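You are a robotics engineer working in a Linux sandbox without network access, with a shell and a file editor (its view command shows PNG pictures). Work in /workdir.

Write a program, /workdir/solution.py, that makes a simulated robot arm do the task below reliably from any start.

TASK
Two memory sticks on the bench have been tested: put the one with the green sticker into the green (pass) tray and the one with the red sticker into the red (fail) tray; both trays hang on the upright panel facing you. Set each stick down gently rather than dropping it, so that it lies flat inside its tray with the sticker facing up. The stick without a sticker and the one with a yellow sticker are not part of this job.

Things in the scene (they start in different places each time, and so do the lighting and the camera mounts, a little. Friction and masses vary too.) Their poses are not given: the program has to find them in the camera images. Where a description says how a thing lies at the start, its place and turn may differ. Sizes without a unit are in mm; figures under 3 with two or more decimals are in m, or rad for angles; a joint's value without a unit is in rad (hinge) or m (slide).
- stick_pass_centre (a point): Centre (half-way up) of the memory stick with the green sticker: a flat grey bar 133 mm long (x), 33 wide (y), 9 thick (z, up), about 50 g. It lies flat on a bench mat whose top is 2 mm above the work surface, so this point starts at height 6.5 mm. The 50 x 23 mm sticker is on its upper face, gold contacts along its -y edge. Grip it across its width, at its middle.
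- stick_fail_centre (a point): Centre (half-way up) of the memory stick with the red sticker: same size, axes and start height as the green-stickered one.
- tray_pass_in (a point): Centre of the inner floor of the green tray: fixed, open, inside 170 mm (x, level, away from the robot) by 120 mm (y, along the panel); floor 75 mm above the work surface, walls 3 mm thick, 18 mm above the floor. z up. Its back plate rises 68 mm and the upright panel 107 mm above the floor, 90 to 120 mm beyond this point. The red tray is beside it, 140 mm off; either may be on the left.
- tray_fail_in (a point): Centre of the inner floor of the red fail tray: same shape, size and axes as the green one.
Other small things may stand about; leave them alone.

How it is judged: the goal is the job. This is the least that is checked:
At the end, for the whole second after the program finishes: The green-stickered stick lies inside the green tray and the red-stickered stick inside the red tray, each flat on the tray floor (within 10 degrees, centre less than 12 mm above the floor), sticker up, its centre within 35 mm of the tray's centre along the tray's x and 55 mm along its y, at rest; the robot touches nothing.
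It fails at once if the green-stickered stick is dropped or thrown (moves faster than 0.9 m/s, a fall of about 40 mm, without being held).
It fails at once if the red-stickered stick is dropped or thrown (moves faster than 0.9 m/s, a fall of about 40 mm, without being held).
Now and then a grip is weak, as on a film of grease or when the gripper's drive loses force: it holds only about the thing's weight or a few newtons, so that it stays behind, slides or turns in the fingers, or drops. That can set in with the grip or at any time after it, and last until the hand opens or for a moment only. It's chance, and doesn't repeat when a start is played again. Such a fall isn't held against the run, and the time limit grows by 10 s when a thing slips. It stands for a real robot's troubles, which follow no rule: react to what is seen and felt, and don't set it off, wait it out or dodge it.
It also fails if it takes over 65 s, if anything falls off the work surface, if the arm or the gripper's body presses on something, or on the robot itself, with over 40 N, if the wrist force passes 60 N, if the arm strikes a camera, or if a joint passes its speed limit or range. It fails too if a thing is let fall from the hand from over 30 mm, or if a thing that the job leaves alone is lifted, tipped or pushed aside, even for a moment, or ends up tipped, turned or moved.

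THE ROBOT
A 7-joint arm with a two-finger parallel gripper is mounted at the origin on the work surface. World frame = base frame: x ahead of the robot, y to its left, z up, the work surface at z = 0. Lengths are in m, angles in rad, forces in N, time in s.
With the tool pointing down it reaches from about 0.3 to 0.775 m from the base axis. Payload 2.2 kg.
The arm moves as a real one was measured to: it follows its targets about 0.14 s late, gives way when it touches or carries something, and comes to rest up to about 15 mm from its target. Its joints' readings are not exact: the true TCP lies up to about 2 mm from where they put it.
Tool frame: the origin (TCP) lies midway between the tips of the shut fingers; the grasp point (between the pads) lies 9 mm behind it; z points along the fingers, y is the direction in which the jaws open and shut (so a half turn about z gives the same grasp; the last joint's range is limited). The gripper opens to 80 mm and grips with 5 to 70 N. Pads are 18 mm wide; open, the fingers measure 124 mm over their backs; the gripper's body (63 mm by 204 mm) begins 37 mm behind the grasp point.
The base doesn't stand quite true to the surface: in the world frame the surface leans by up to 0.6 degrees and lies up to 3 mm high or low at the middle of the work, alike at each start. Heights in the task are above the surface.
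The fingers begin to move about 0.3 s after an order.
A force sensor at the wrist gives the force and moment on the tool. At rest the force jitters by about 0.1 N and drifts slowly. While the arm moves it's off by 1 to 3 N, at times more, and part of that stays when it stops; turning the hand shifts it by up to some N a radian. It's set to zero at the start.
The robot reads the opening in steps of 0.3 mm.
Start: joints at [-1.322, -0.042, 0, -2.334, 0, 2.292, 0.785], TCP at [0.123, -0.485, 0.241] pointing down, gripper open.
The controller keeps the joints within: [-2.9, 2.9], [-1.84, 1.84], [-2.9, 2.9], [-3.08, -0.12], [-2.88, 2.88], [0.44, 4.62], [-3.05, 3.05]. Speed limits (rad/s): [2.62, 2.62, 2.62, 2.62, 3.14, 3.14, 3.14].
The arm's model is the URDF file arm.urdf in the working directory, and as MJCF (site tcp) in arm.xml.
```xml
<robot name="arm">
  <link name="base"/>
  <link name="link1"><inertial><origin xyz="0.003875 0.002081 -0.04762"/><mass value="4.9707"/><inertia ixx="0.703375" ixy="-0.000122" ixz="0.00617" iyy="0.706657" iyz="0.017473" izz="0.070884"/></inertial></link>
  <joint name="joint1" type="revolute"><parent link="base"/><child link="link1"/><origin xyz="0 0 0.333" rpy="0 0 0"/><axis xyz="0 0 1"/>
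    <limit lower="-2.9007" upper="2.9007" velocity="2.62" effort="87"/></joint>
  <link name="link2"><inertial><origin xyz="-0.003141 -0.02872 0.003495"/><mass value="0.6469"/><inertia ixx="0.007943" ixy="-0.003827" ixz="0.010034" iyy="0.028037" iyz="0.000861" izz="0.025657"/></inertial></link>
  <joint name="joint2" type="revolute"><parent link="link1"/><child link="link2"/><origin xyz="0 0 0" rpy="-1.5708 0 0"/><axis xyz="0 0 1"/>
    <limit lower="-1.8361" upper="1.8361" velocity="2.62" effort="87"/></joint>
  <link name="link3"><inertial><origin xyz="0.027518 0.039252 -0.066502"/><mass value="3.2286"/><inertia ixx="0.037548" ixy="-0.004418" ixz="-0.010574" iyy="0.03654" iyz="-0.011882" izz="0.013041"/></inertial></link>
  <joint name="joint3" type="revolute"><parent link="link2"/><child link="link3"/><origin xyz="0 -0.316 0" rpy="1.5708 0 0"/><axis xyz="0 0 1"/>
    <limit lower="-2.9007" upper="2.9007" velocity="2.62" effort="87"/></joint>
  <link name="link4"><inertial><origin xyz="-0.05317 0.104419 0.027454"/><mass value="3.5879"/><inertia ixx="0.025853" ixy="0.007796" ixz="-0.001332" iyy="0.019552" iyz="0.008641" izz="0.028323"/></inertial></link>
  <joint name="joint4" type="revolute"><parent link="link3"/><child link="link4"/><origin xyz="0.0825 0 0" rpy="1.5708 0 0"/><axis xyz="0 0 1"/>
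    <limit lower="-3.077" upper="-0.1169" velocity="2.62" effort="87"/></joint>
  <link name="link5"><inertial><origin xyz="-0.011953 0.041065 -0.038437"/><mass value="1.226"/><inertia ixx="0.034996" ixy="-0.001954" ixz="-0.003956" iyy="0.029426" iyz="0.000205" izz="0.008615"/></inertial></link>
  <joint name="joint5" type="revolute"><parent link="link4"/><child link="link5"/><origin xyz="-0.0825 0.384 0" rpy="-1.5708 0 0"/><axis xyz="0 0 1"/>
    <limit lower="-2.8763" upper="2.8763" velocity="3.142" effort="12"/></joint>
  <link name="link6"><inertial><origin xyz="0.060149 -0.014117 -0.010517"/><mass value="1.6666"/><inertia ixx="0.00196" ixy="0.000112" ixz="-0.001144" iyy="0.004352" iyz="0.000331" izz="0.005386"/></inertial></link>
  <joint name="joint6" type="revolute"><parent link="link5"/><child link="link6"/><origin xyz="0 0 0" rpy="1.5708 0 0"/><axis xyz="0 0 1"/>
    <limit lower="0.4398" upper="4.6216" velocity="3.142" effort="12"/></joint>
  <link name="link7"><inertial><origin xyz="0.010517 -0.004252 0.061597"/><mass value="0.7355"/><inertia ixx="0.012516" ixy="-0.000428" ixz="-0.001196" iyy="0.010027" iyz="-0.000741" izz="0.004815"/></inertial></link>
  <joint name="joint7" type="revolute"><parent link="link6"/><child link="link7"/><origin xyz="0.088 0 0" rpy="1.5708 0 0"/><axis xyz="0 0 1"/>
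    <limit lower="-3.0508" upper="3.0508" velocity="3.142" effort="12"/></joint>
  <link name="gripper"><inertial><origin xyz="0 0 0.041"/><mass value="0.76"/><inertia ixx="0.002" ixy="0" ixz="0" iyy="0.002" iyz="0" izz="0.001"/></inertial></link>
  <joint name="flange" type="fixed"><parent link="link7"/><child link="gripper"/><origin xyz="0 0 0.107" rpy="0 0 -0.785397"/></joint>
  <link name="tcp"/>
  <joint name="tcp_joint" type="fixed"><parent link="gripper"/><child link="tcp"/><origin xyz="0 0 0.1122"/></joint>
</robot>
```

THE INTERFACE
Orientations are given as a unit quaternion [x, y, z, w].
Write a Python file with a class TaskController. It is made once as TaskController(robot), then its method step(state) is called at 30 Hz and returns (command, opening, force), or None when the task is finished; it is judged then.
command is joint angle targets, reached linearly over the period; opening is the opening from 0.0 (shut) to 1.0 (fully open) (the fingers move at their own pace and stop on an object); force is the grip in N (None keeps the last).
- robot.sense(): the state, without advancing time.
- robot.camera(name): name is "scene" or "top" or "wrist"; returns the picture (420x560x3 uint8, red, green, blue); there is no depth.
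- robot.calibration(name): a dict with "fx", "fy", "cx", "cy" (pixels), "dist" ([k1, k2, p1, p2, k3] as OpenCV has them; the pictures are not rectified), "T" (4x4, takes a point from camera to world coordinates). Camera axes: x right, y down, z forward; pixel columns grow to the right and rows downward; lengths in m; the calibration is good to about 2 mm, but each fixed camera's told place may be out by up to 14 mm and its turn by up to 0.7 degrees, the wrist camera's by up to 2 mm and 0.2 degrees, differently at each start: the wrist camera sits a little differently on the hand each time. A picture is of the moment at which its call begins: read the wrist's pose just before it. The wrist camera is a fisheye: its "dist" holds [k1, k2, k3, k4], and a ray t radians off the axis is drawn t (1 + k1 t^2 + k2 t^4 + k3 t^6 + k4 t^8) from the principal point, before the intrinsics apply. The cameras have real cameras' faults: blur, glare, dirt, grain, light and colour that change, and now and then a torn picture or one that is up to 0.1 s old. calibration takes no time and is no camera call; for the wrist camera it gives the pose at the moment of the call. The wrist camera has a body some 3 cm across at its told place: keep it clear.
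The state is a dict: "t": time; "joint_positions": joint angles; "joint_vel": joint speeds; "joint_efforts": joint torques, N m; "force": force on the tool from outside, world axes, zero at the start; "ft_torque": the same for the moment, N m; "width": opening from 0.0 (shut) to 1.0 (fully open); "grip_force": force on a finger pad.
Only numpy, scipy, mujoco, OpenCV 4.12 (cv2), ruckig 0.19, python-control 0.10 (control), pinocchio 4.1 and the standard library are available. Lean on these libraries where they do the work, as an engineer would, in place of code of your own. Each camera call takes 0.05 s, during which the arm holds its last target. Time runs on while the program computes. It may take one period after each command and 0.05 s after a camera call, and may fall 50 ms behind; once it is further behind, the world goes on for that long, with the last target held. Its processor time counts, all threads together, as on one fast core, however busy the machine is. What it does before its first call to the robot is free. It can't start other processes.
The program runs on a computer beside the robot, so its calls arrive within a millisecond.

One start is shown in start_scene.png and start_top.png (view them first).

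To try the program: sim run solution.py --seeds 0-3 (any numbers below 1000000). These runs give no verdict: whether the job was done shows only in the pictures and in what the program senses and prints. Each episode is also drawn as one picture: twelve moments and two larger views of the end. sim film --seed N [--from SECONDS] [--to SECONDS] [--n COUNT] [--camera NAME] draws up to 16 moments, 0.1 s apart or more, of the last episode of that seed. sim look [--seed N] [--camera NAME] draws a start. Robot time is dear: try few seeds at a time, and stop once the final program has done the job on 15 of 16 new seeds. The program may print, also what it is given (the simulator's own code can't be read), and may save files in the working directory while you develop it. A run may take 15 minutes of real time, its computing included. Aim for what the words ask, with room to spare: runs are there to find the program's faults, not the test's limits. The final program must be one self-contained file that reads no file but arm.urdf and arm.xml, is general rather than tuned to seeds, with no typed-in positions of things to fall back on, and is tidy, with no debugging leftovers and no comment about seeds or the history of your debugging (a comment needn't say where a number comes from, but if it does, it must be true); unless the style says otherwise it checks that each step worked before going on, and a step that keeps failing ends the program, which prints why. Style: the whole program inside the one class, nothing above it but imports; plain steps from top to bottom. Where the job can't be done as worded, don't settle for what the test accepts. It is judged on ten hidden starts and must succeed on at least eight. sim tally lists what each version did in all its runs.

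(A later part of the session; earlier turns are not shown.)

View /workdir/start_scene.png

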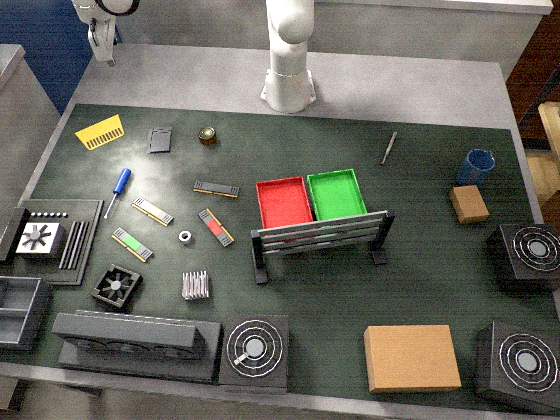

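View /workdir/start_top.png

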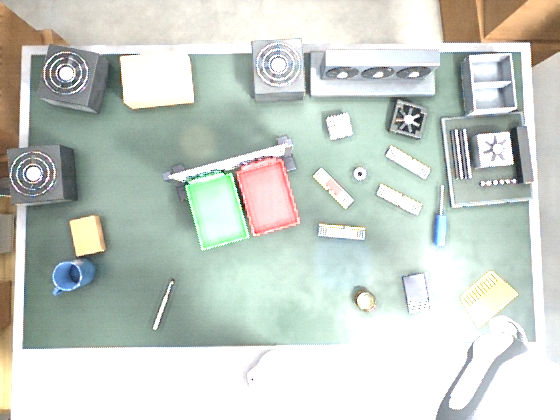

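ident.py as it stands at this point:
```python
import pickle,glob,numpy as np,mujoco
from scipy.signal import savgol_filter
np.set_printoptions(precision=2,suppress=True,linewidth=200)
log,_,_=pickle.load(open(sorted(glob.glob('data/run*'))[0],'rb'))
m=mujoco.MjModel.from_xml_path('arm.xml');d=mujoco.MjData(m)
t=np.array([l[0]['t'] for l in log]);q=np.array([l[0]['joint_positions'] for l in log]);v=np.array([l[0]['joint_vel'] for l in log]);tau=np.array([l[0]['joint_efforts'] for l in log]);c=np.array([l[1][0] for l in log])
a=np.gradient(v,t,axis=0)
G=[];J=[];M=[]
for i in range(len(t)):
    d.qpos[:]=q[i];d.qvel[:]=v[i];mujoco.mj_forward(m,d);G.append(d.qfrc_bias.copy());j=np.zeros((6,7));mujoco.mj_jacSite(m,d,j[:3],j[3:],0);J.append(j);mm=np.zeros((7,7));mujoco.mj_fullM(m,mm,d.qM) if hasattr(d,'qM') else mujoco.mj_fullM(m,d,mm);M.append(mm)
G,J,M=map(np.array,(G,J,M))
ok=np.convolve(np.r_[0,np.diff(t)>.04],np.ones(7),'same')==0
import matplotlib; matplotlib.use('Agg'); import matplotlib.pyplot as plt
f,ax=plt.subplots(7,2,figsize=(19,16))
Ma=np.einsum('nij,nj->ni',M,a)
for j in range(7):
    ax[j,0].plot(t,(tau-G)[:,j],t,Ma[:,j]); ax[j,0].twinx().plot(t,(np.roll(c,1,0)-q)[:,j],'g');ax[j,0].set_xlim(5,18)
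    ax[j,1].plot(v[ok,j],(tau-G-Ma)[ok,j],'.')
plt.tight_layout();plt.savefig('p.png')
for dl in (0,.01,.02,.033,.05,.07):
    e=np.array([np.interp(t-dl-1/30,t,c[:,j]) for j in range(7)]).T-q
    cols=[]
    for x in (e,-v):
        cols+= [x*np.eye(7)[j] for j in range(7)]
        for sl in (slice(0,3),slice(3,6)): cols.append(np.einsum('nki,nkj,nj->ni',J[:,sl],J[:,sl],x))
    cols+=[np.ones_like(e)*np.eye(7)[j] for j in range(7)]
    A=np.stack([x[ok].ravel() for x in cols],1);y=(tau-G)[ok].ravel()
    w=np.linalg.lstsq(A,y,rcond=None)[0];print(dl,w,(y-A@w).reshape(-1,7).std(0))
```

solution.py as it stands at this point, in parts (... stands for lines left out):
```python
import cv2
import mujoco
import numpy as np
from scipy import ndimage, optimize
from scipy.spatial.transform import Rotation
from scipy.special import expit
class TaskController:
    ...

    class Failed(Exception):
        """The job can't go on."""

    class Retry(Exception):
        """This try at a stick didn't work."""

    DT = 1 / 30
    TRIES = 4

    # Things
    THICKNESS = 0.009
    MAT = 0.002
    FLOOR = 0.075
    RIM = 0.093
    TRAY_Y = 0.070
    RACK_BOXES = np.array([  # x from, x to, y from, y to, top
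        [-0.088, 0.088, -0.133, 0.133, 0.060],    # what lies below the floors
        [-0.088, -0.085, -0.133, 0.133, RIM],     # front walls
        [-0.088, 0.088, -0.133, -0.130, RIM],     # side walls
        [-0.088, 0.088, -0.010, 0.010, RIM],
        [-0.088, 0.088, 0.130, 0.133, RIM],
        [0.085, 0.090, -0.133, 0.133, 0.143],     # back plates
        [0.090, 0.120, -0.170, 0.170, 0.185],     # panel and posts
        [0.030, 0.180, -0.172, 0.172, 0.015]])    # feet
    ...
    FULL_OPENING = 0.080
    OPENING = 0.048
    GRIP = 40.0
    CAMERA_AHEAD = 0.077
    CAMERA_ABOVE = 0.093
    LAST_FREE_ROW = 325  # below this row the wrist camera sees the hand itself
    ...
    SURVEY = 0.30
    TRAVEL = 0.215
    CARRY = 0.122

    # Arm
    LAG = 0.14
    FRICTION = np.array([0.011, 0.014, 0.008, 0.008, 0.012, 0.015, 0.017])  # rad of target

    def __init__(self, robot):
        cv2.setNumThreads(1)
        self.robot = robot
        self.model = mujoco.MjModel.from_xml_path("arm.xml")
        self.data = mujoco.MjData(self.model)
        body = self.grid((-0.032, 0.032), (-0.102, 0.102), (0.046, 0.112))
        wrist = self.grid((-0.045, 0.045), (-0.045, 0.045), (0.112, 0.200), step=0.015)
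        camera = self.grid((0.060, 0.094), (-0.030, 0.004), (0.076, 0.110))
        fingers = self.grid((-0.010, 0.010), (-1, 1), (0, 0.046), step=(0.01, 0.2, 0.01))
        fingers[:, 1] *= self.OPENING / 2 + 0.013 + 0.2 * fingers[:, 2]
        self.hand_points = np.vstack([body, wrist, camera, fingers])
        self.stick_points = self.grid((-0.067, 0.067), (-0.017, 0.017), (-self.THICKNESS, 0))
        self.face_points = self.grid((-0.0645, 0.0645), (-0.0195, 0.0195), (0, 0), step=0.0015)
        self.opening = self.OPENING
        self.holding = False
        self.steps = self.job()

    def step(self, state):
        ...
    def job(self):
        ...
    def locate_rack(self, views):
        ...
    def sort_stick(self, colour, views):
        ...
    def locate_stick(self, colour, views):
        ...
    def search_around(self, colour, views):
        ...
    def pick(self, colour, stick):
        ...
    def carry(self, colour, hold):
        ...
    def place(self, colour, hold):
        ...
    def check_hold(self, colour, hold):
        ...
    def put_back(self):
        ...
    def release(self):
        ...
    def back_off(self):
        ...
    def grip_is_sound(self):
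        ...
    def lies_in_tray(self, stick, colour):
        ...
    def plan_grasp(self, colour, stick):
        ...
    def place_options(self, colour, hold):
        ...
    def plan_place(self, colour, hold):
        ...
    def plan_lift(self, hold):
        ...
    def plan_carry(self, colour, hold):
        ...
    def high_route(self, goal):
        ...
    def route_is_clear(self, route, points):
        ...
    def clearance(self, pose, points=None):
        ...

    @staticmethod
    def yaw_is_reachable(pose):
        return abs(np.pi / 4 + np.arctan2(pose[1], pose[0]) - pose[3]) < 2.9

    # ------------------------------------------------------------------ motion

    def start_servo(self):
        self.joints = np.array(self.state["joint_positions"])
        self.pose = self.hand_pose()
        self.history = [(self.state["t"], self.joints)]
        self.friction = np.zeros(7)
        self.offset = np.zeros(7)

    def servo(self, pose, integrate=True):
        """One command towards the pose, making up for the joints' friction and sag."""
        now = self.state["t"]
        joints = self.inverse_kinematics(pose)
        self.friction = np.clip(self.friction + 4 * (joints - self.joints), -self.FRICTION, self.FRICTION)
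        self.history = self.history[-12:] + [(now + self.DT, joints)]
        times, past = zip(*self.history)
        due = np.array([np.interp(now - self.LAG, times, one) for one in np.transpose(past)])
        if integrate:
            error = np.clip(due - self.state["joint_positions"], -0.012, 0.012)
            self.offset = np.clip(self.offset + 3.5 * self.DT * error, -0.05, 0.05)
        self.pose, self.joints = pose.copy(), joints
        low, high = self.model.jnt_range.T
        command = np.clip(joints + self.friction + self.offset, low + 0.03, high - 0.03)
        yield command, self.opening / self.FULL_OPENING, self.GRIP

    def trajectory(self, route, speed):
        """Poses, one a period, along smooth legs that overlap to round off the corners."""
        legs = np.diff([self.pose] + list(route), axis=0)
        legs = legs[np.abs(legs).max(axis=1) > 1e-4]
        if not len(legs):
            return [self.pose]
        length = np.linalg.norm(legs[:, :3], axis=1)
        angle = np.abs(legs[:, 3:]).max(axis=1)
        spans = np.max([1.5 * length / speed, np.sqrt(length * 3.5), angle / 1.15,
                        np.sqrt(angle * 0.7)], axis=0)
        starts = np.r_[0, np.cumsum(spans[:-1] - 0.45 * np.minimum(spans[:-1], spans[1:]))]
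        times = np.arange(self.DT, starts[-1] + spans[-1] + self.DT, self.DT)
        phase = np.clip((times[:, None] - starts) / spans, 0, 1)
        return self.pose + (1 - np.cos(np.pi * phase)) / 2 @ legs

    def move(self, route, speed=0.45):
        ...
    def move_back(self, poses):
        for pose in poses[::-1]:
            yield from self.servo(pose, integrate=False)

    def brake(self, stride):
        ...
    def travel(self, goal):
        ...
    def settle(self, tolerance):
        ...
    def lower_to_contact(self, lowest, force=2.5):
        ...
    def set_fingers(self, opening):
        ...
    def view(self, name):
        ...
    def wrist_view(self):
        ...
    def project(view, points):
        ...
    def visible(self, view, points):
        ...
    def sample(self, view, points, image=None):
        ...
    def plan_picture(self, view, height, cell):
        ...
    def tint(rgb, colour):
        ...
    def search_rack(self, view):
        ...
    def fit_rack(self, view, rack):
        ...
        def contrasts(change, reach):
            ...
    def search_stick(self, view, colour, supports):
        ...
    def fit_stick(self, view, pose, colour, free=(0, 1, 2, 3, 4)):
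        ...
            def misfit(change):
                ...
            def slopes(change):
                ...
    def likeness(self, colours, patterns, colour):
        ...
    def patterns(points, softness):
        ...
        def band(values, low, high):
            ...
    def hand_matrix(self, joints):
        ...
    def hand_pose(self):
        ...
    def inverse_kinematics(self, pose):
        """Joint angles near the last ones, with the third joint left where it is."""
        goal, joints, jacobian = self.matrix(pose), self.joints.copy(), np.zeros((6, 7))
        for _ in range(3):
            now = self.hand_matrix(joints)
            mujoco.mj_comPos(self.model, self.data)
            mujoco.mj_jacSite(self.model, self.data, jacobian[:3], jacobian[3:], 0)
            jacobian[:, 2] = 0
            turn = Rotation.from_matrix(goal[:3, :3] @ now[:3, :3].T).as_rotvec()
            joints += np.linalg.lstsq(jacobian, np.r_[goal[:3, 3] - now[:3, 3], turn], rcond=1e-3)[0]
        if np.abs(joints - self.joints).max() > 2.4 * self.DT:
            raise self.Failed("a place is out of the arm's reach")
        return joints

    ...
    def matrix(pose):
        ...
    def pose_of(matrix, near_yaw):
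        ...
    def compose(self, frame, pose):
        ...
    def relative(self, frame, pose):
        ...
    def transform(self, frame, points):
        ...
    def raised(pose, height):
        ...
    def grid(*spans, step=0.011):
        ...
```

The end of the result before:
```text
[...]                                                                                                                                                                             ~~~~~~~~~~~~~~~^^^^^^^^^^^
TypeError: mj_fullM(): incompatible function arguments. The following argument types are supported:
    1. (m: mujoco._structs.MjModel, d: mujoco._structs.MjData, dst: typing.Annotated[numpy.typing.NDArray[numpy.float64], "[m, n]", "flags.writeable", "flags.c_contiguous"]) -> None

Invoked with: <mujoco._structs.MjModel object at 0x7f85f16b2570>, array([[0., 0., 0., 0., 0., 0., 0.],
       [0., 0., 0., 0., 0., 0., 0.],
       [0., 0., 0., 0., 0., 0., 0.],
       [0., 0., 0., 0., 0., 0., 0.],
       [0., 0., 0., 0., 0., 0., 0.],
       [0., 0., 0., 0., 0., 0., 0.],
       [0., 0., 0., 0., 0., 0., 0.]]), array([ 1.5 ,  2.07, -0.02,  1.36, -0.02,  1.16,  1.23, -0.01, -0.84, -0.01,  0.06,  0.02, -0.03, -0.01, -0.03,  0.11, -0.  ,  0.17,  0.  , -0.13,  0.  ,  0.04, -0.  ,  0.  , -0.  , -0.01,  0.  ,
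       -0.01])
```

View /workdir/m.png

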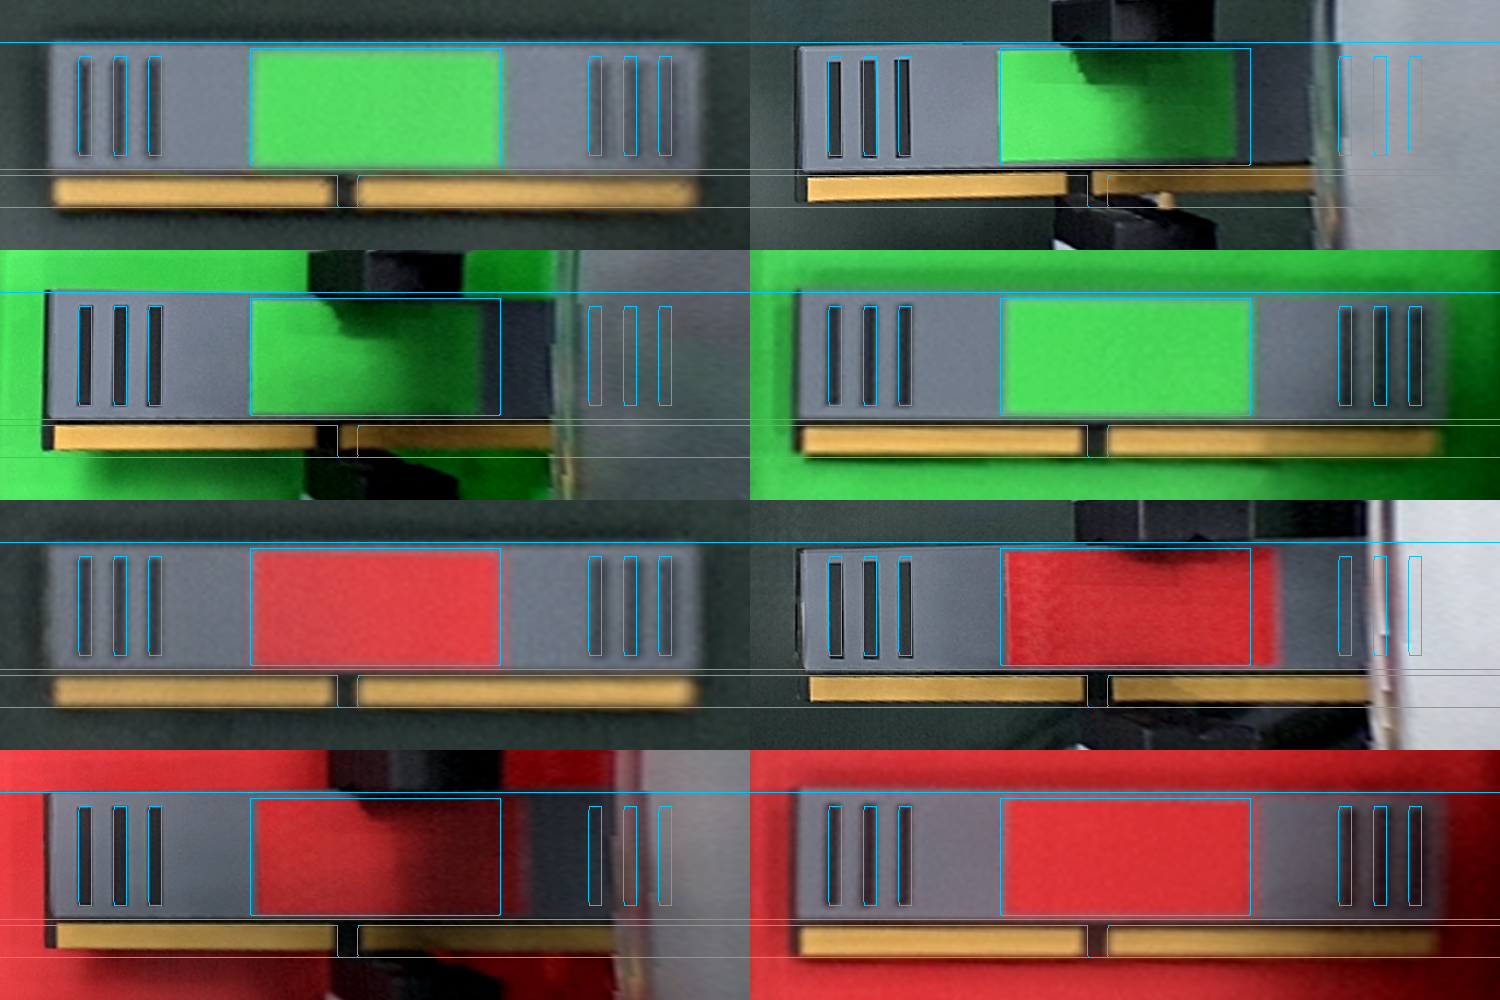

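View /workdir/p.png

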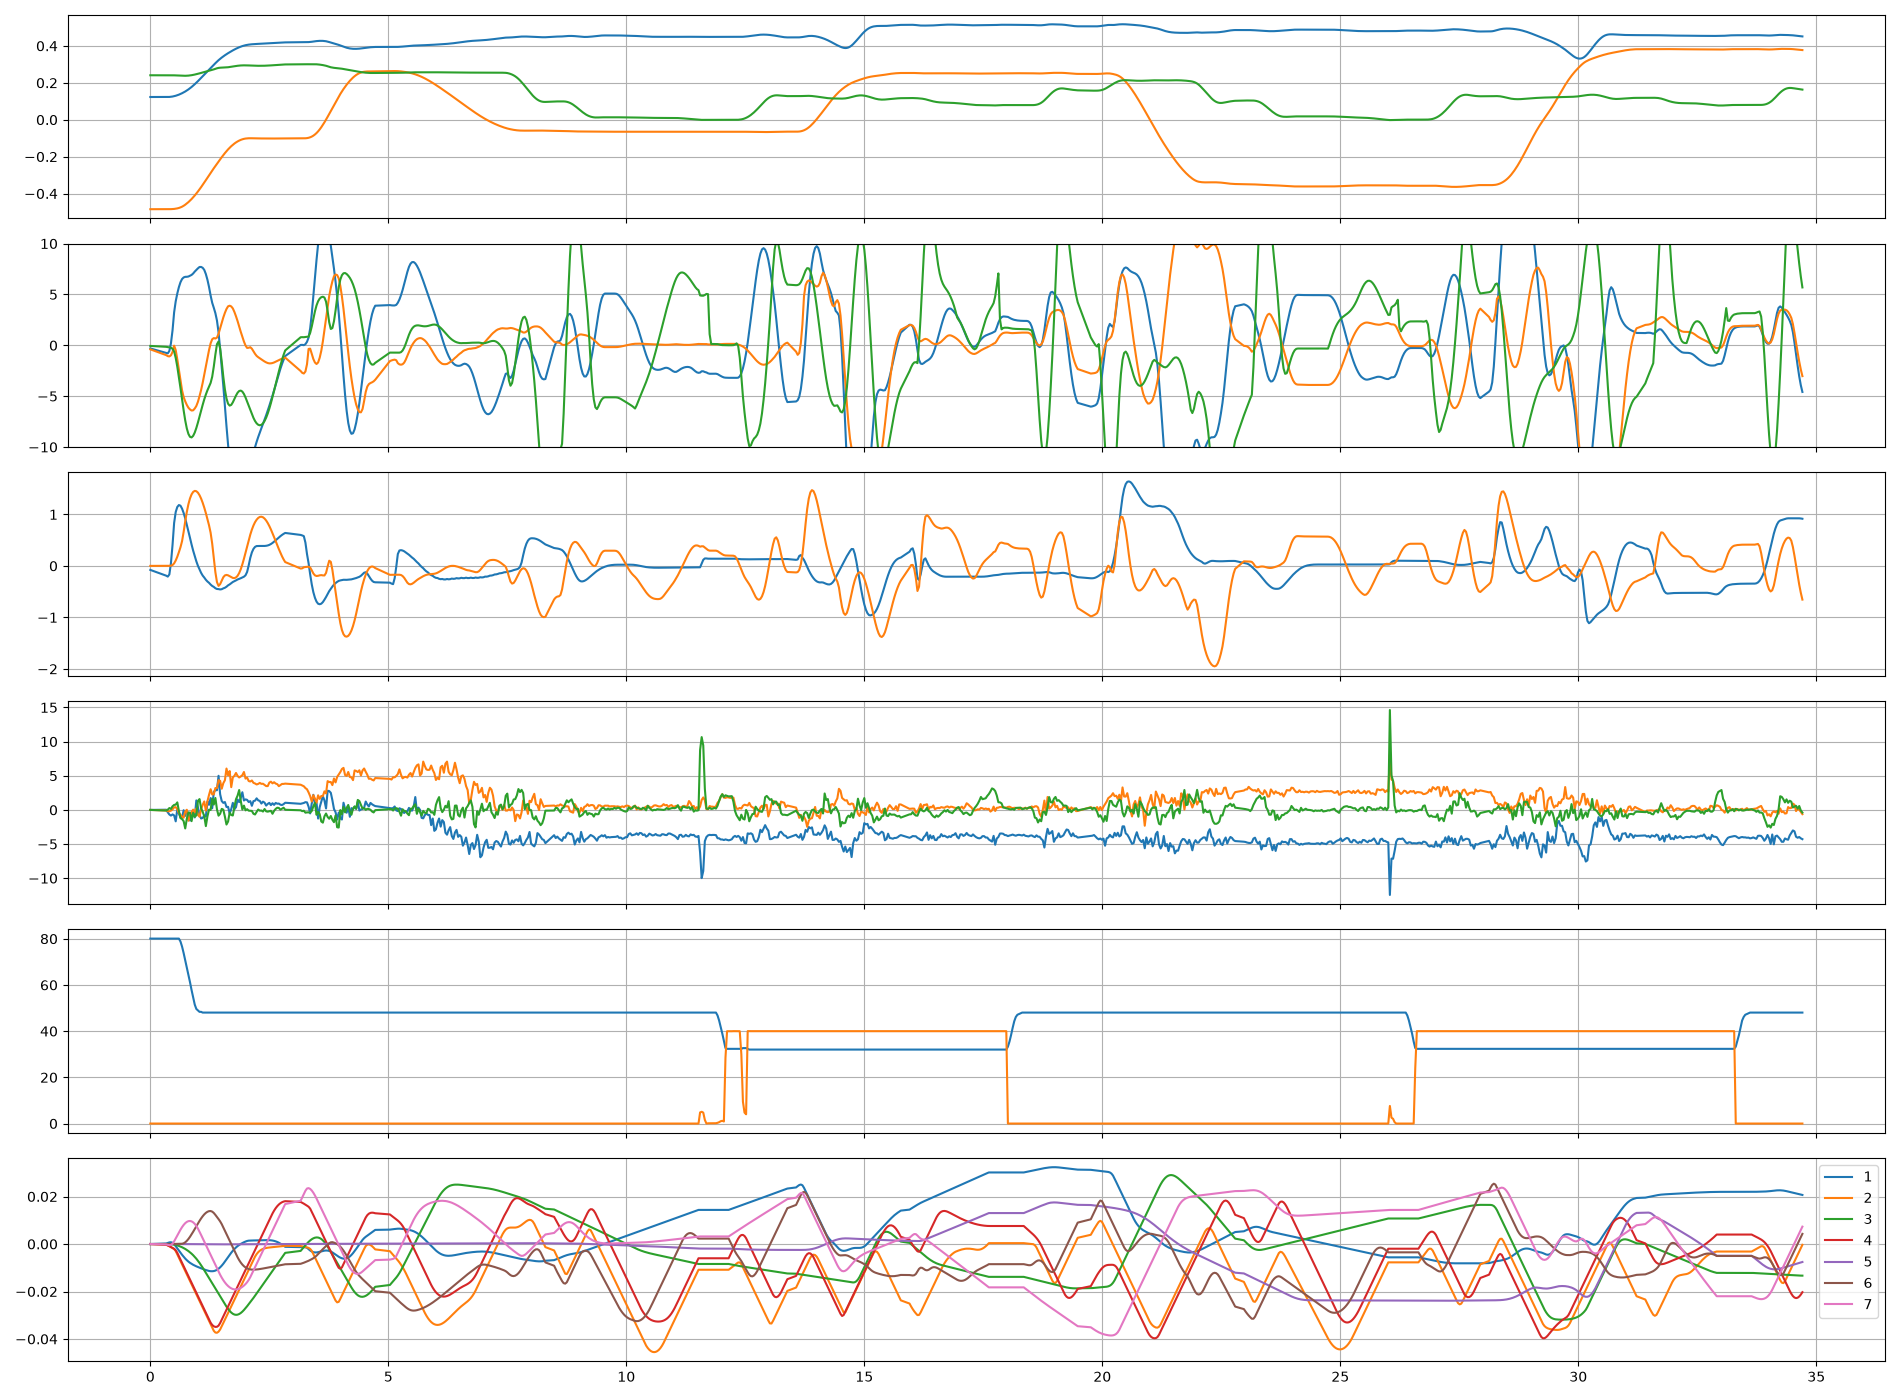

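```bash
cd /workdir; sed -i "s/mujoco.mj_fullM(m,mm,d.qM) if hasattr(d,'qM') else //" ident.py; python3 ident.py
```

View /workdir/p.png

```text
0 [ 39.96  38.14  56.32  14.03  33.37  24.91  10.12 283.27  14.02   6.25   6.81   1.52   3.95   2.98   2.88   1.26  28.13   2.13  -0.04  -0.05  -0.02   0.34  -0.     0.1   -0.07] [0.22 0.33 0.24 0.29 0.13 0.27 0.06]
0.01 [ 40.22  40.33  57.18  15.58  32.35  26.72   9.8  308.23  15.56   5.88   7.21   2.69   4.35   2.05   2.97   1.13  28.26   2.2   -0.04   0.03  -0.01   0.31   0.     0.09  -0.07] [0.24 0.25 0.26 0.25 0.14 0.28 0.04]
0.02 [ 40.05  42.84  58.11  17.23  31.46  28.35   9.31 333.33  16.8    5.44   7.64   3.76   4.75   1.19   3.     0.97  27.96   2.2   -0.04   0.12  -0.     0.29   0.     0.09  -0.07] [0.29 0.19 0.28 0.24 0.14 0.29 0.04]
0.033 [ 38.94  46.67  59.4   19.42  30.74  29.96   8.63 362.16  17.59   4.77   8.25   4.75   5.24   0.29   2.91   0.77  26.58   2.09  -0.04   0.22   0.01   0.26  -0.     0.09  -0.07] [0.38 0.23 0.34 0.3  0.14 0.32 0.04]
0.05 [ 35.84  52.39  61.38  21.16  30.4   31.61   7.95 390.5   17.67   3.77   8.94   5.71   5.5   -0.59   2.61   0.55  22.85   1.81  -0.03   0.34   0.03   0.24  -0.     0.1   -0.07] [0.5  0.41 0.41 0.45 0.15 0.36 0.06]
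0.07 [ 30.9   58.66  63.19  21.55  31.32  31.93   7.99 397.54  15.64   2.61   9.28   5.14   5.29  -0.96   1.98   0.37  15.93   1.34  -0.02   0.41   0.05   0.26  -0.01   0.11  -0.08] [0.65 0.73 0.51 0.67 0.14 0.41 0.08]
```

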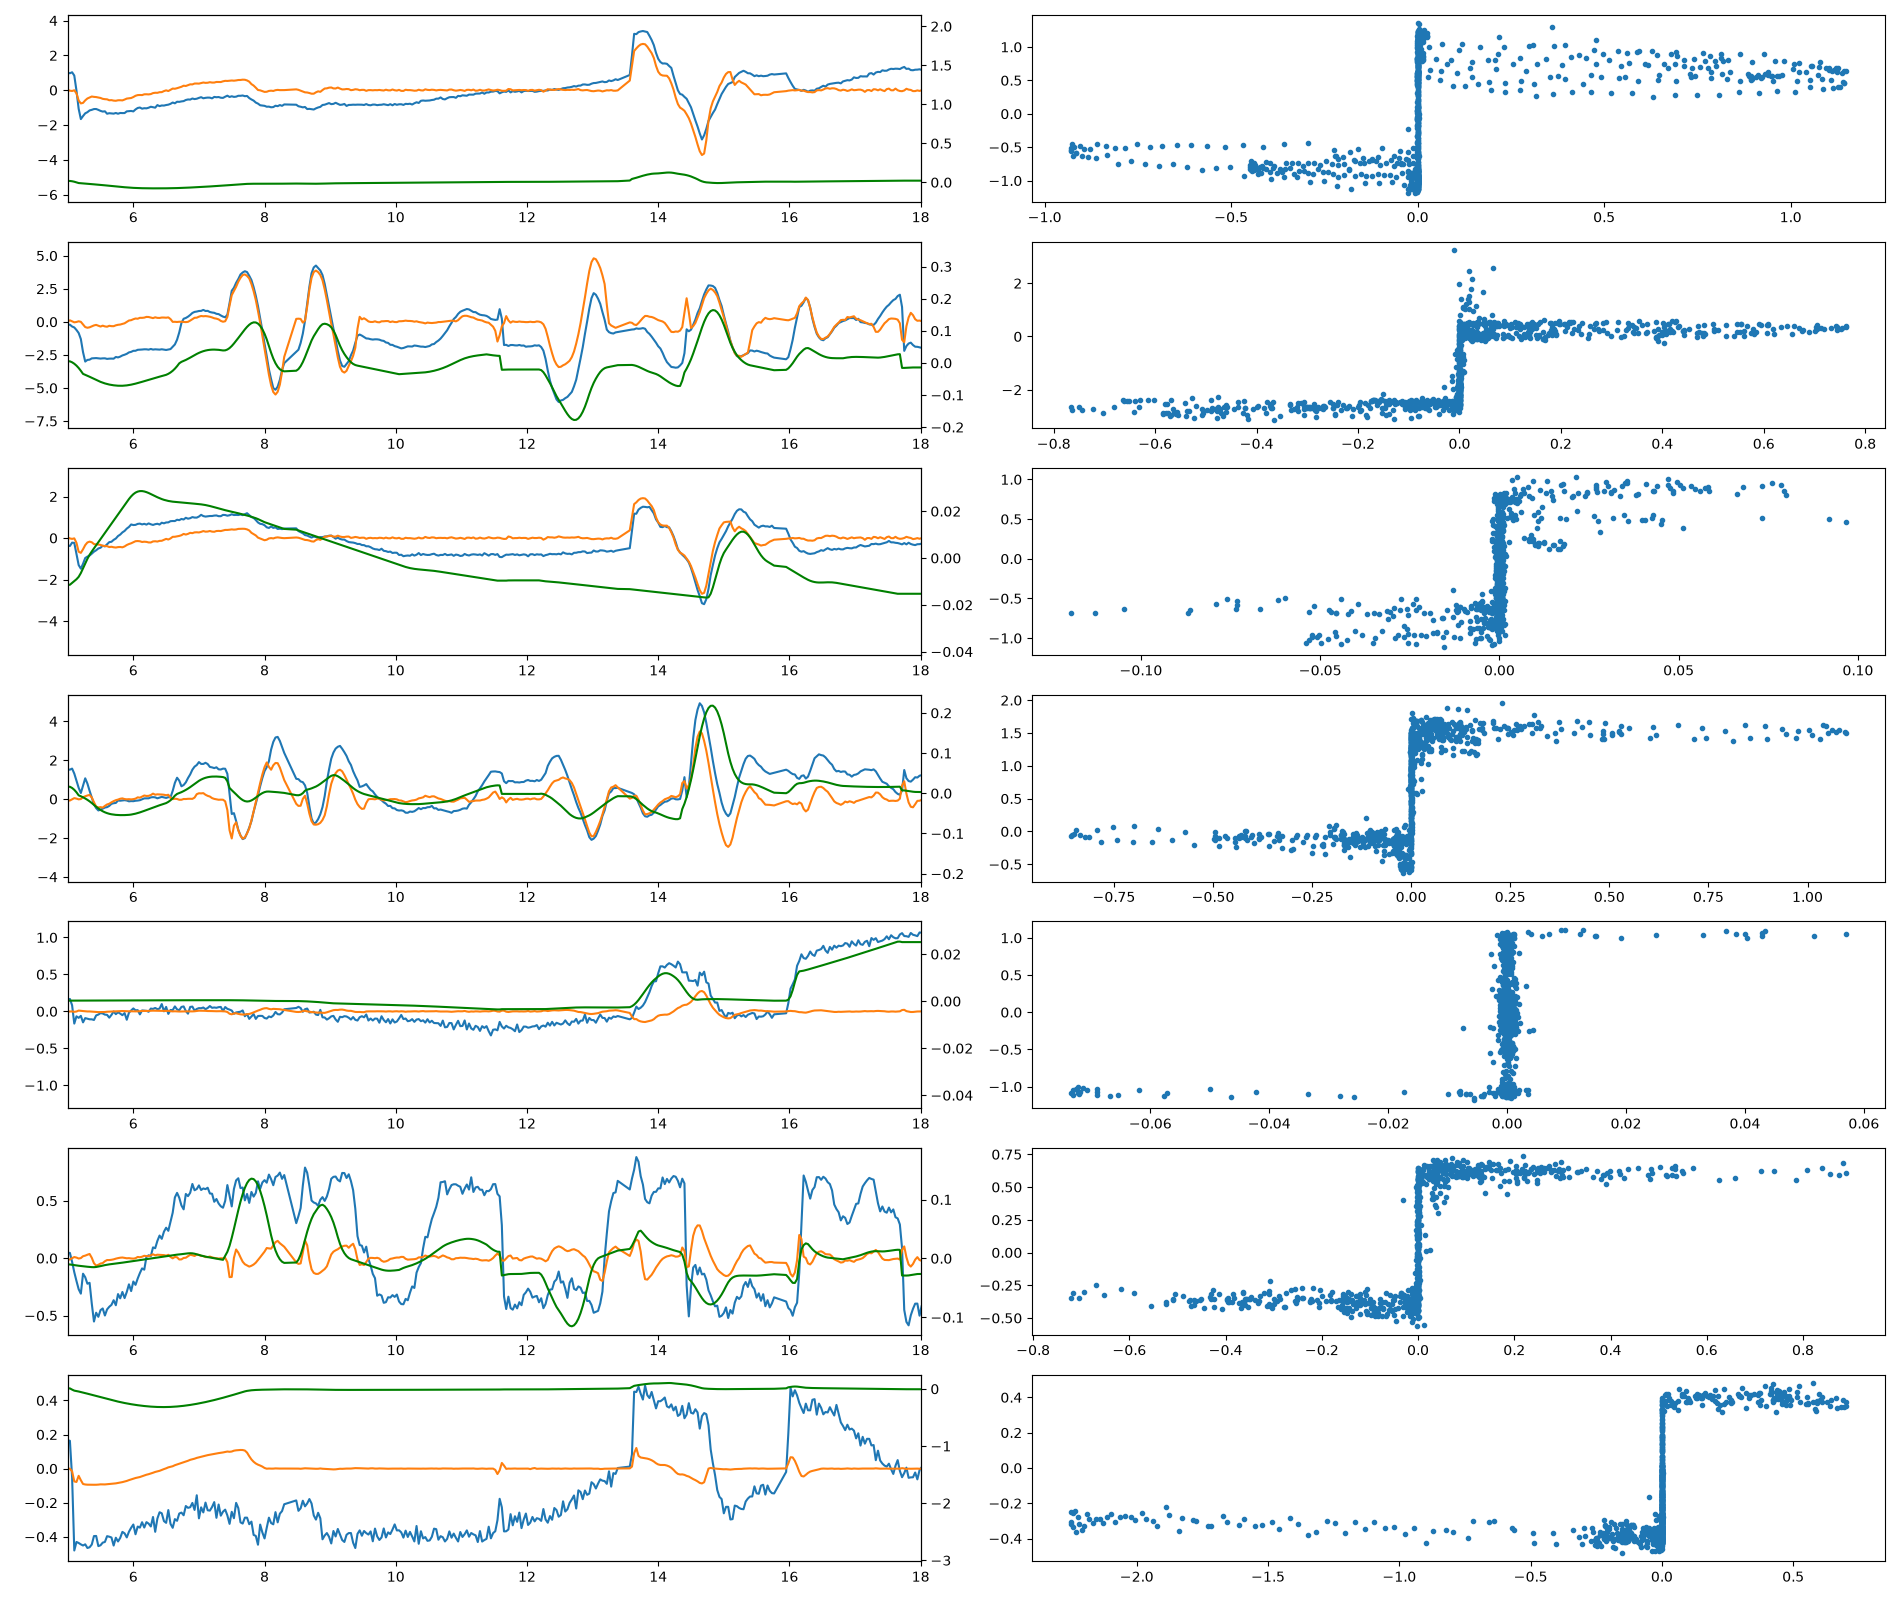

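```bash
cd /workdir; cat >> ident.py <<'E'
print()
for dl in (0,.01,.015,.02,.025,.033):
    e=np.array([np.interp(t-dl-1/30,t,c[:,j]) for j in range(7)]).T-q
    K=np.diag([40,30,50,25,35,25,10])+np.einsum('nki,k,nkj->nij',J,[400]*3+[15]*3,J); D=np.diag([4,6,5,5,3,2,1])+np.einsum('nki,k,nkj->nij',J,[37]*3+[2]*3,J)
    u=np.einsum('nij,nj->ni',K,e)-np.einsum('nij,nj->ni',D,v); r=(tau-G-u)[ok]; print(dl,r.mean(0),r.std(0))
    r=u-Ma; print('  ',np.array([np.polyfit(np.sign(v[ok&(abs(v[:,j])>.02),j]),r[ok&(abs(v[:,j])>.02),j],1) for j in range(7)]).T.ravel())
E
python3 ident.py | tail -12
```

```text
0 [-0.28  0.13 -0.11  0.19  0.02  0.05  0.  ] [1.34 0.6  0.64 0.91 0.23 0.49 0.23]
   [ 2.45  1.41  0.69  1.61  1.24  0.6   0.51  0.51 -1.34  0.17  0.41 -0.02  0.08 -0.08]
0.01 [-0.19  0.13 -0.05  0.2   0.01  0.05 -0.03] [0.88 0.43 0.39 0.7  0.18 0.44 0.13]
   [ 1.85  1.26  0.74  1.46  1.18  0.6   0.45  0.3  -1.31  0.11  0.4   0.01  0.07  0.  ]
0.015 [-0.14  0.12 -0.02  0.2   0.    0.05 -0.05] [0.67 0.39 0.33 0.61 0.16 0.41 0.08]
   [ 1.55  1.19  0.77  1.38  1.15  0.6   0.42  0.2  -1.3   0.08  0.39  0.03  0.06  0.04]
0.02 [-0.1   0.12  0.01  0.21 -0.    0.06 -0.07] [0.49 0.38 0.34 0.54 0.14 0.39 0.04]
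   [ 1.25  1.12  0.79  1.31  1.12  0.6   0.39  0.09 -1.29  0.06  0.39  0.05  0.05  0.08]
0.025 [-0.05  0.12  0.04  0.22 -0.01  0.06 -0.08] [0.38 0.41 0.43 0.49 0.13 0.37 0.05]
   [ 0.95  1.04  0.82  1.23  1.09  0.6   0.36 -0.01 -1.28  0.03  0.38  0.07  0.05  0.12]
0.033 [ 0.02  0.12  0.09  0.23 -0.02  0.06 -0.11] [0.49 0.53 0.63 0.46 0.13 0.34 0.12]
   [ 0.47  0.93  0.86  1.11  1.04  0.6   0.31 -0.18 -1.26 -0.02  0.37  0.1   0.03  0.18]
```

```bash
cd /workdir; sed -i '/^for dl in (0,.01,.02,.033,.05/,$d' ident.py; cat >> ident.py <<'E'
Z=[]
for i in range(len(t)):
    d.qpos[:]=q[i];mujoco.mj_kinematics(m,d);Z.append(d.site_xmat[0].reshape(3,3)[:,2].copy())
Z=np.array(Z);res=[]
for off in (0,-.05,-.1122,-.15):
  Jp=J.copy();Jp[:,:3]+=np.cross(J[:,3:].transpose(0,2,1),off*Z[:,None]).transpose(0,2,1)
  for dl in (0,.01,.015,.02,.025,.033):
    e=np.array([np.interp(t-dl-1/30,t,c[:,j]) for j in range(7)]).T-q
    cols=[]
    for x in (e,-v):
        cols+= [x*np.eye(7)[j] for j in range(7)]
        for sl in (slice(0,3),slice(3,6)): cols.append(np.einsum('nki,nkj,nj->ni',Jp[:,sl],Jp[:,sl],x))
    cols+=[np.ones_like(e)*np.eye(7)[j] for j in range(7)]
    A=np.stack([x[ok].ravel() for x in cols],1);y=(tau-G)[ok].ravel()
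    w=np.linalg.lstsq(A,y,rcond=None)[0];r=(y-A@w)
    u=(np.stack(cols[:18],2)@w[:18])-Ma
    res.append((r.std(),off,dl,w,r.reshape(-1,7).std(0),np.array([np.polyfit(np.sign(v[ok&(abs(v[:,j])>.02),j]),u[ok&(abs(v[:,j])>.02),j],1) for j in range(7)]).T.ravel()))
for r in sorted(res,key=lambda r:r[0])[:4]: print(*r,sep='\n  ')
E
python3 ident.py
```

```text
0.14106256023039562
  -0.1122
  0.02
  [ 36.86  29.47  54.57  24.67  33.51  24.34   9.08 394.03  17.44   4.92   6.27   5.65   5.84   2.87   2.19   0.93  34.84   2.31  -0.06   0.1   -0.03   0.26   0.01   0.06  -0.07]
  [0.18 0.16 0.19 0.2  0.04 0.06 0.04]
  [ 0.73  1.47  0.78  0.85  1.07  0.49  0.39 -0.04 -1.3   0.05  0.37 -0.02  0.04  0.09]
0.1431527397502824
  -0.1122
  0.015
  [ 36.86  28.92  54.28  23.49  33.98  23.8    9.45 377.2   16.58   5.11   6.07   5.02   5.6    3.35   2.21   1.02  34.85   2.28  -0.05   0.06  -0.03   0.28   0.01   0.07  -0.07]
  [0.17 0.19 0.18 0.2  0.04 0.07 0.04]
  [ 0.72  1.47  0.78  0.83  1.06  0.48  0.38 -0.04 -1.26  0.05  0.36 -0.03  0.04  0.09]
0.15012439948879028
  -0.1122
  0.025
  [ 36.76  30.09  54.88  25.87  33.09  24.81   8.65 410.69  18.22   4.7    6.47   6.23   6.07   2.4    2.14   0.84  34.66   2.32  -0.06   0.15  -0.03   0.25   0.01   0.06  -0.07]
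  [0.21 0.15 0.2  0.21 0.04 0.06 0.04]
  [ 0.73  1.48  0.78  0.88  1.07  0.5   0.39 -0.04 -1.35  0.05  0.39 -0.01  0.05  0.1 ]
0.15368240948054387
  -0.15
  0.02
  [ 36.79  25.23  52.7   28.12  34.56  21.85   9.43 404.86  16.5    4.85   5.84   5.53   6.27   3.71   1.75   0.96  36.34   2.2   -0.06   0.09  -0.04   0.27   0.02   0.05  -0.07]
  [0.17 0.17 0.18 0.22 0.06 0.15 0.03]
  [ 0.73  1.48  0.78  0.86  1.05  0.47  0.38 -0.04 -1.29  0.05  0.37 -0.05  0.05  0.09]
```

```bash
cd /workdir; python3 - <<'E'
s=open('solution.py').read()
a=s.index('    # Arm\n'); b=s.index('    def __init__')
s=s[:a]+'''    # The arm as springs and dampers at the joints and the flange, fitted to its logged torques
    STIFFNESS = np.diag([37, 30, 54, 25, 34, 24, 9]), np.diag([395] * 3 + [17] * 3)
    DAMPING = np.diag([5, 6.2, 5.6, 5.8, 2.9, 2.2, 0.95]), np.diag([35] * 3 + [2.3] * 3)
    FRICTION = np.array([0.73, 1.47, 0.78, 0.85, 1.07, 0.49, 0.39])
    SAG = np.array([0, -1.3, 0, 0.37, 0, 0.04, 0.09])

'''+s[b:]
a=s.index('    def start_servo'); b=s.index('    def trajectory')
s=s[:a]+'''    def start_servo(self):
        self.path = [np.array(self.state["joint_positions"])] * 4
        self.pose = self.hand_pose()
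        self.trim = self.SAG.copy()

    def servo(self, pose, firm=True):
        """One command along the path: the target is led by what inertia, damping and friction take.

        Unless firm, errors are not fought, so that the hand rests lightly on what it touches.
        """
        self.pose = pose.copy()
        self.path = self.path[1:] + [self.inverse_kinematics(pose)]
        due, before, target, after = self.path
        speed = (after - before) / (2 * self.DT)
        acceleration = (after - 2 * target + before) / self.DT ** 2
        error = firm * ((due + before) / 2 - self.state["joint_positions"])
        speed_error = firm * ((before - due) / self.DT - self.state["joint_vel"])

        jacobian, inertia = np.zeros((6, 7)), np.zeros(7)
        mujoco.mj_forward(self.model, self.data)
        mujoco.mj_jacBody(self.model, self.data, jacobian[:3], jacobian[3:], self.model.body("gripper").id)
        mujoco.mj_mulM(self.model, self.data, inertia, acceleration)
        stiffness, damping = (joint + jacobian.T @ flange @ jacobian
                              for joint, flange in (self.STIFFNESS, self.DAMPING))
        self.trim = np.clip(self.trim + self.KI * self.DT * stiffness @ np.clip(error, -0.004, 0.004),
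                            self.SAG - self.FRICTION, self.SAG + self.FRICTION)
        friction = self.KF * self.FRICTION * np.tanh((speed + self.KL * error) / 0.02)
        torque = inertia + damping @ (speed + self.KD * speed_error) + friction + self.trim
        command = target + self.KP * error + np.linalg.solve(stiffness, torque)
        low, high = self.model.jnt_range.T
        yield np.clip(command, low + 0.03, high - 0.03), self.opening / self.FULL_OPENING, self.GRIP

'''+s[b:]
s=s.replace("    DT = 1 / 30\n","    DT = 1 / 30\n    KP,KD,KI,KF,KL=1,.3,2,.85,6\n")
s=s.replace("self.joints.copy()","self.path[-1].copy()").replace("joints - self.joints","joints - self.path[-1]").replace("integrate=","firm=")
s=s.replace("return self.pose + (1 - np.cos(np.pi * phase)) / 2 @ legs","return self.pose + phase ** 3 * (10 - 15 * phase + 6 * phase ** 2) @ legs")
s=s.replace('''[1.5 * length / speed, np.sqrt(length * 3.5), angle / 1.15,
                        np.sqrt(angle * 0.7)]''','''[1.5 * length / speed, np.sqrt(length * 4), angle / 1.1,
                        np.sqrt(angle * 0.8)]''').replace("0.45 * np.minimum","0.5 * np.minimum")
open('solution.py','w').write(s)
E
cat > tune.py <<'E'
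import numpy as np,mujoco,itertools
from solution import TaskController as TC
from multiprocessing import Pool
np.set_printoptions(precision=2,suppress=True,linewidth=200)
def run(a):
  g,fs,dl=a
  c=TC(None); c.KP,c.KD,c.KI,c.KF,c.KL=g
  m=mujoco.MjModel.from_xml_path('arm.xml');m.opt.timestep=1/900;m.opt.gravity[:]=0;m.dof_frictionloss[:]=c.FRICTION*fs;m.dof_solimp[:,:2]=.9999;d=mujoco.MjData(m)
  d.qpos[:]=[-1.322,-.042,0,-2.334,0,2.292,.785]; rng=np.random.default_rng(0)
  def st(): return dict(t=d.time,joint_positions=d.qpos.copy(),joint_vel=d.qvel+rng.normal(0,.001,7),force=np.zeros(3),width=.6)
  ends=[]
  def job():
    c.start_servo()
    for r,sp in [([[.42,-.1,.3,0,0]],.45),([[.5,-.3,.215,2.5,0],[.5,-.3,.11,2.5,0]],.45),([[.502,-.303,.05,2.5,0],[.502,-.303,.018,2.5,0]],.25),(None,0),([[.5,-.3,.12,2.5,0]],.3),([[.42,0,.12,3,0],[.38,.2,.12,3.5,0],[.52,.25,.12,3.5,0]],.45),([[.52,.25,.09,3.5,.3]],.2),(None,0)]:
      if r is None:
        for i in range(25): yield from c.servo(c.raised(c.pose,-.0006))
      else:
        yield from c.move([np.array(x) for x in r],sp)
        for i in range(8): yield from c.servo(c.pose)
      ends.append((np.linalg.norm((c.hand_pose()-c.pose)[:2])*1e3,abs(c.state['joint_vel']).max()*100))
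  c.steps=job(); T=[0];C=[d.qpos.copy()];E=[];P=[];J=np.zeros((6,7));V=[]
  while True:
    o=c.step(st())
    if o is None: break
    P.append(c.pose.copy()); E.append(np.linalg.norm((c.hand_pose()-(P[max(0,len(P)-3)]+P[max(0,len(P)-4)])/2)[:3])); V.append(abs(d.qvel).max())
    T.append(d.time+1/30);C.append(o[0]);Ca=np.array(C[-5:])
    for k in range(30):
      mujoco.mj_step1(m,d);mujoco.mj_jacBody(m,d,J[:3],J[3:],m.body('gripper').id)
      u=np.array([np.interp(d.time-dl,T[-5:],Ca[:,j]) for j in range(7)])
      K,D=(x+J.T@y@J for x,y in(c.STIFFNESS,c.DAMPING))
      d.qfrc_applied[:]=K@(u-d.qpos)-D@d.qvel+d.qfrc_bias-c.SAG-[0.1,.3,.1,-.2,0,0.03,0];mujoco.mj_step2(m,d)
  e=np.array(ends)
  return f'{g} {fs} {dl} rms {np.sqrt(np.mean(np.square(E)))*1e3:.1f} max {max(E)*1e3:.1f} v {max(V):.1f} end {e[:,0]} vel {e[:,1]}'
G=[(0,0,2,.85,6),(1,.3,2,.85,6),(1,.3,4,.85,6),(1,0,2,.85,6),(1.5,.6,3,.85,6),(1,.3,2,.85,12),(1,.3,2,.7,6),(2,.6,3,.8,8)]
with Pool(4) as p:
  for o in p.map(run,[(g,fs,dl) for g in G for fs,dl in((1,.02),(.75,.035),(1.25,.02))]): print(o)
E
OMP_NUM_THREADS=1 python3 tune.py
```

```text
(0, 0, 2, 0.85, 6) 1 0.02 rms 1.6 max 4.1 v 2.3 end [1.33 0.83 1.13 0.24 1.93 1.47 0.95 0.96] vel [0.21 0.14 0.42 4.19 0.47 0.2  0.2  5.21]
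(0, 0, 2, 0.85, 6) 0.75 0.035 rms 3.5 max 8.3 v 2.3 end [1.43 0.41 0.54 0.44 1.24 0.44 1.26 0.23] vel [0.77 0.98 1.27 3.59 0.78 0.65 0.53 5.02]
(0, 0, 2, 0.85, 6) 1.25 0.02 rms 3.4 max 8.4 v 2.3 end [3.4  2.64 1.33 0.41 4.51 2.76 1.38 2.47] vel [1.21 0.14 0.23 4.16 1.33 0.96 0.7  5.8 ]
(1, 0.3, 2, 0.85, 6) 1 0.02 rms 0.9 max 2.5 v 2.3 end [0.37 0.57 0.35 0.33 1.17 0.56 0.24 0.52] vel [0.21 0.14 0.22 4.43 0.24 0.13 0.2  5.42]
(1, 0.3, 2, 0.85, 6) 0.75 0.035 rms 2.0 max 4.4 v 2.3 end [0.98 0.05 0.6  0.15 0.64 0.43 1.05 0.77] vel [0.21 0.29 0.17 4.84 0.88 0.13 5.28 5.86]
(1, 0.3, 2, 0.85, 6) 1.25 0.02 rms 1.7 max 4.9 v 2.3 end [1.16 1.14 0.73 0.43 2.22 1.32 0.46 0.98] vel [0.21 0.14 0.19 4.47 0.24 0.13 0.2  5.5 ]
(1, 0.3, 4, 0.85, 6) 1 0.02 rms 0.8 max 2.6 v 2.3 end [0.38 0.37 0.19 0.11 0.76 0.42 0.39 0.43] vel [0.21 0.14 0.21 4.34 0.24 0.13 0.2  5.44]
(1, 0.3, 4, 0.85, 6) 0.75 0.035 rms 2.0 max 4.4 v 2.3 end [0.81 0.44 0.49 0.26 0.17 0.31 1.39 0.53] vel [0.34 0.55 0.18 4.93 0.39 0.18 3.31 5.8 ]
(1, 0.3, 4, 0.85, 6) 1.25 0.02 rms 1.5 max 5.0 v 2.3 end [0.91 0.91 0.83 0.2  1.53 1.36 0.32 0.57] vel [0.21 0.22 0.53 4.48 0.47 0.13 0.55 5.48]
(1, 0, 2, 0.85, 6) 1 0.02 rms 0.9 max 2.9 v 2.3 end [0.3  0.51 0.24 0.29 1.01 0.45 0.59 0.55] vel [0.21 0.14 0.16 4.25 0.24 0.13 0.2  5.52]
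(1, 0, 2, 0.85, 6) 0.75 0.035 rms 2.1 max 4.5 v 2.3 end [0.87 0.64 0.49 0.44 0.43 0.79 1.69 0.92] vel [0.21 0.19 0.25 5.16 0.45 0.26 4.62 5.94]
(1, 0, 2, 0.85, 6) 1.25 0.02 rms 1.8 max 5.5 v 2.3 end [0.79 1.03 0.57 0.4  1.95 0.99 0.87 0.86] vel [0.3  0.14 0.16 4.23 0.24 0.13 0.2  5.44]
(1.5, 0.6, 3, 0.85, 6) 1 0.02 rms 0.7 max 2.0 v 2.3 end [0.3  0.5  0.35 0.24 1.01 0.47 0.17 0.33] vel [0.21 0.14 0.16 4.53 0.24 0.13 0.2  5.33]
(1.5, 0.6, 3, 0.85, 6) 0.75 0.035 rms 1.6 max 3.3 v 2.3 end [0.8  0.14 0.41 0.1  0.4  0.39 0.84 0.2 ] vel [ 0.21  0.24  0.17  4.56  0.69  0.12 15.54  4.58]
(1.5, 0.6, 3, 0.85, 6) 1.25 0.02 rms 1.3 max 3.9 v 2.3 end [0.87 0.82 0.68 0.27 1.72 1.23 0.13 0.73] vel [0.21 0.3  0.16 4.54 0.61 0.13 0.2  5.26]
(1, 0.3, 2, 0.85, 12) 1 0.02 rms 0.9 max 2.4 v 2.3 end [0.36 0.5  0.32 0.27 0.95 0.49 0.27 0.34] vel [0.21 0.14 0.16 4.52 0.24 0.13 0.2  5.33]
(1, 0.3, 2, 0.85, 12) 0.75 0.035 rms 1.9 max 4.4 v 2.3 end [0.68 0.2  0.22 0.14 0.3  0.7  0.93 0.19] vel [ 0.25  0.63  0.18  4.64  1.3   0.13 11.68  7.46]
(1, 0.3, 2, 0.85, 12) 1.25 0.02 rms 1.7 max 4.8 v 2.3 end [1.14 1.   0.64 0.35 2.06 1.41 0.56 0.87] vel [0.21 0.3  0.16 4.49 0.34 0.15 0.2  5.37]
(1, 0.3, 2, 0.7, 6) 1 0.02 rms 1.3 max 3.9 v 2.3 end [0.78 0.84 0.57 0.34 1.66 1.08 0.29 0.72] vel [0.21 0.14 0.18 4.43 0.34 0.13 0.2  5.41]
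(1, 0.3, 2, 0.7, 6) 0.75 0.035 rms 2.1 max 5.0 v 2.3 end [0.93 0.42 0.61 0.4  0.76 0.82 0.7  0.66] vel [0.21 0.31 0.16 4.37 0.26 0.18 0.2  5.13]
(1, 0.3, 2, 0.7, 6) 1.25 0.02 rms 2.3 max 6.3 v 2.3 end [1.71 1.57 0.72 0.36 3.01 1.56 0.44 1.39] vel [0.21 0.15 0.16 4.46 0.24 0.32 0.2  5.61]
(2, 0.6, 3, 0.8, 8) 1 0.02 rms 0.7 max 2.1 v 2.3 end [0.3  0.51 0.41 0.2  0.89 0.38 0.15 0.31] vel [0.21 0.14 0.16 4.48 0.24 0.13 0.2  5.22]
(2, 0.6, 3, 0.8, 8) 0.75 0.035 rms 1.4 max 3.1 v 2.3 end [0.61 0.25 0.06 0.48 0.28 0.18 1.31 0.22] vel [ 0.21  0.59  0.72  4.5   0.24  0.13 20.83  6.44]
(2, 0.6, 3, 0.8, 8) 1.25 0.02 rms 1.2 max 3.8 v 2.3 end [0.82 0.59 0.6  0.22 1.52 0.88 0.07 0.65] vel [0.23 0.14 0.25 4.5  0.88 0.13 0.2  5.04]
```

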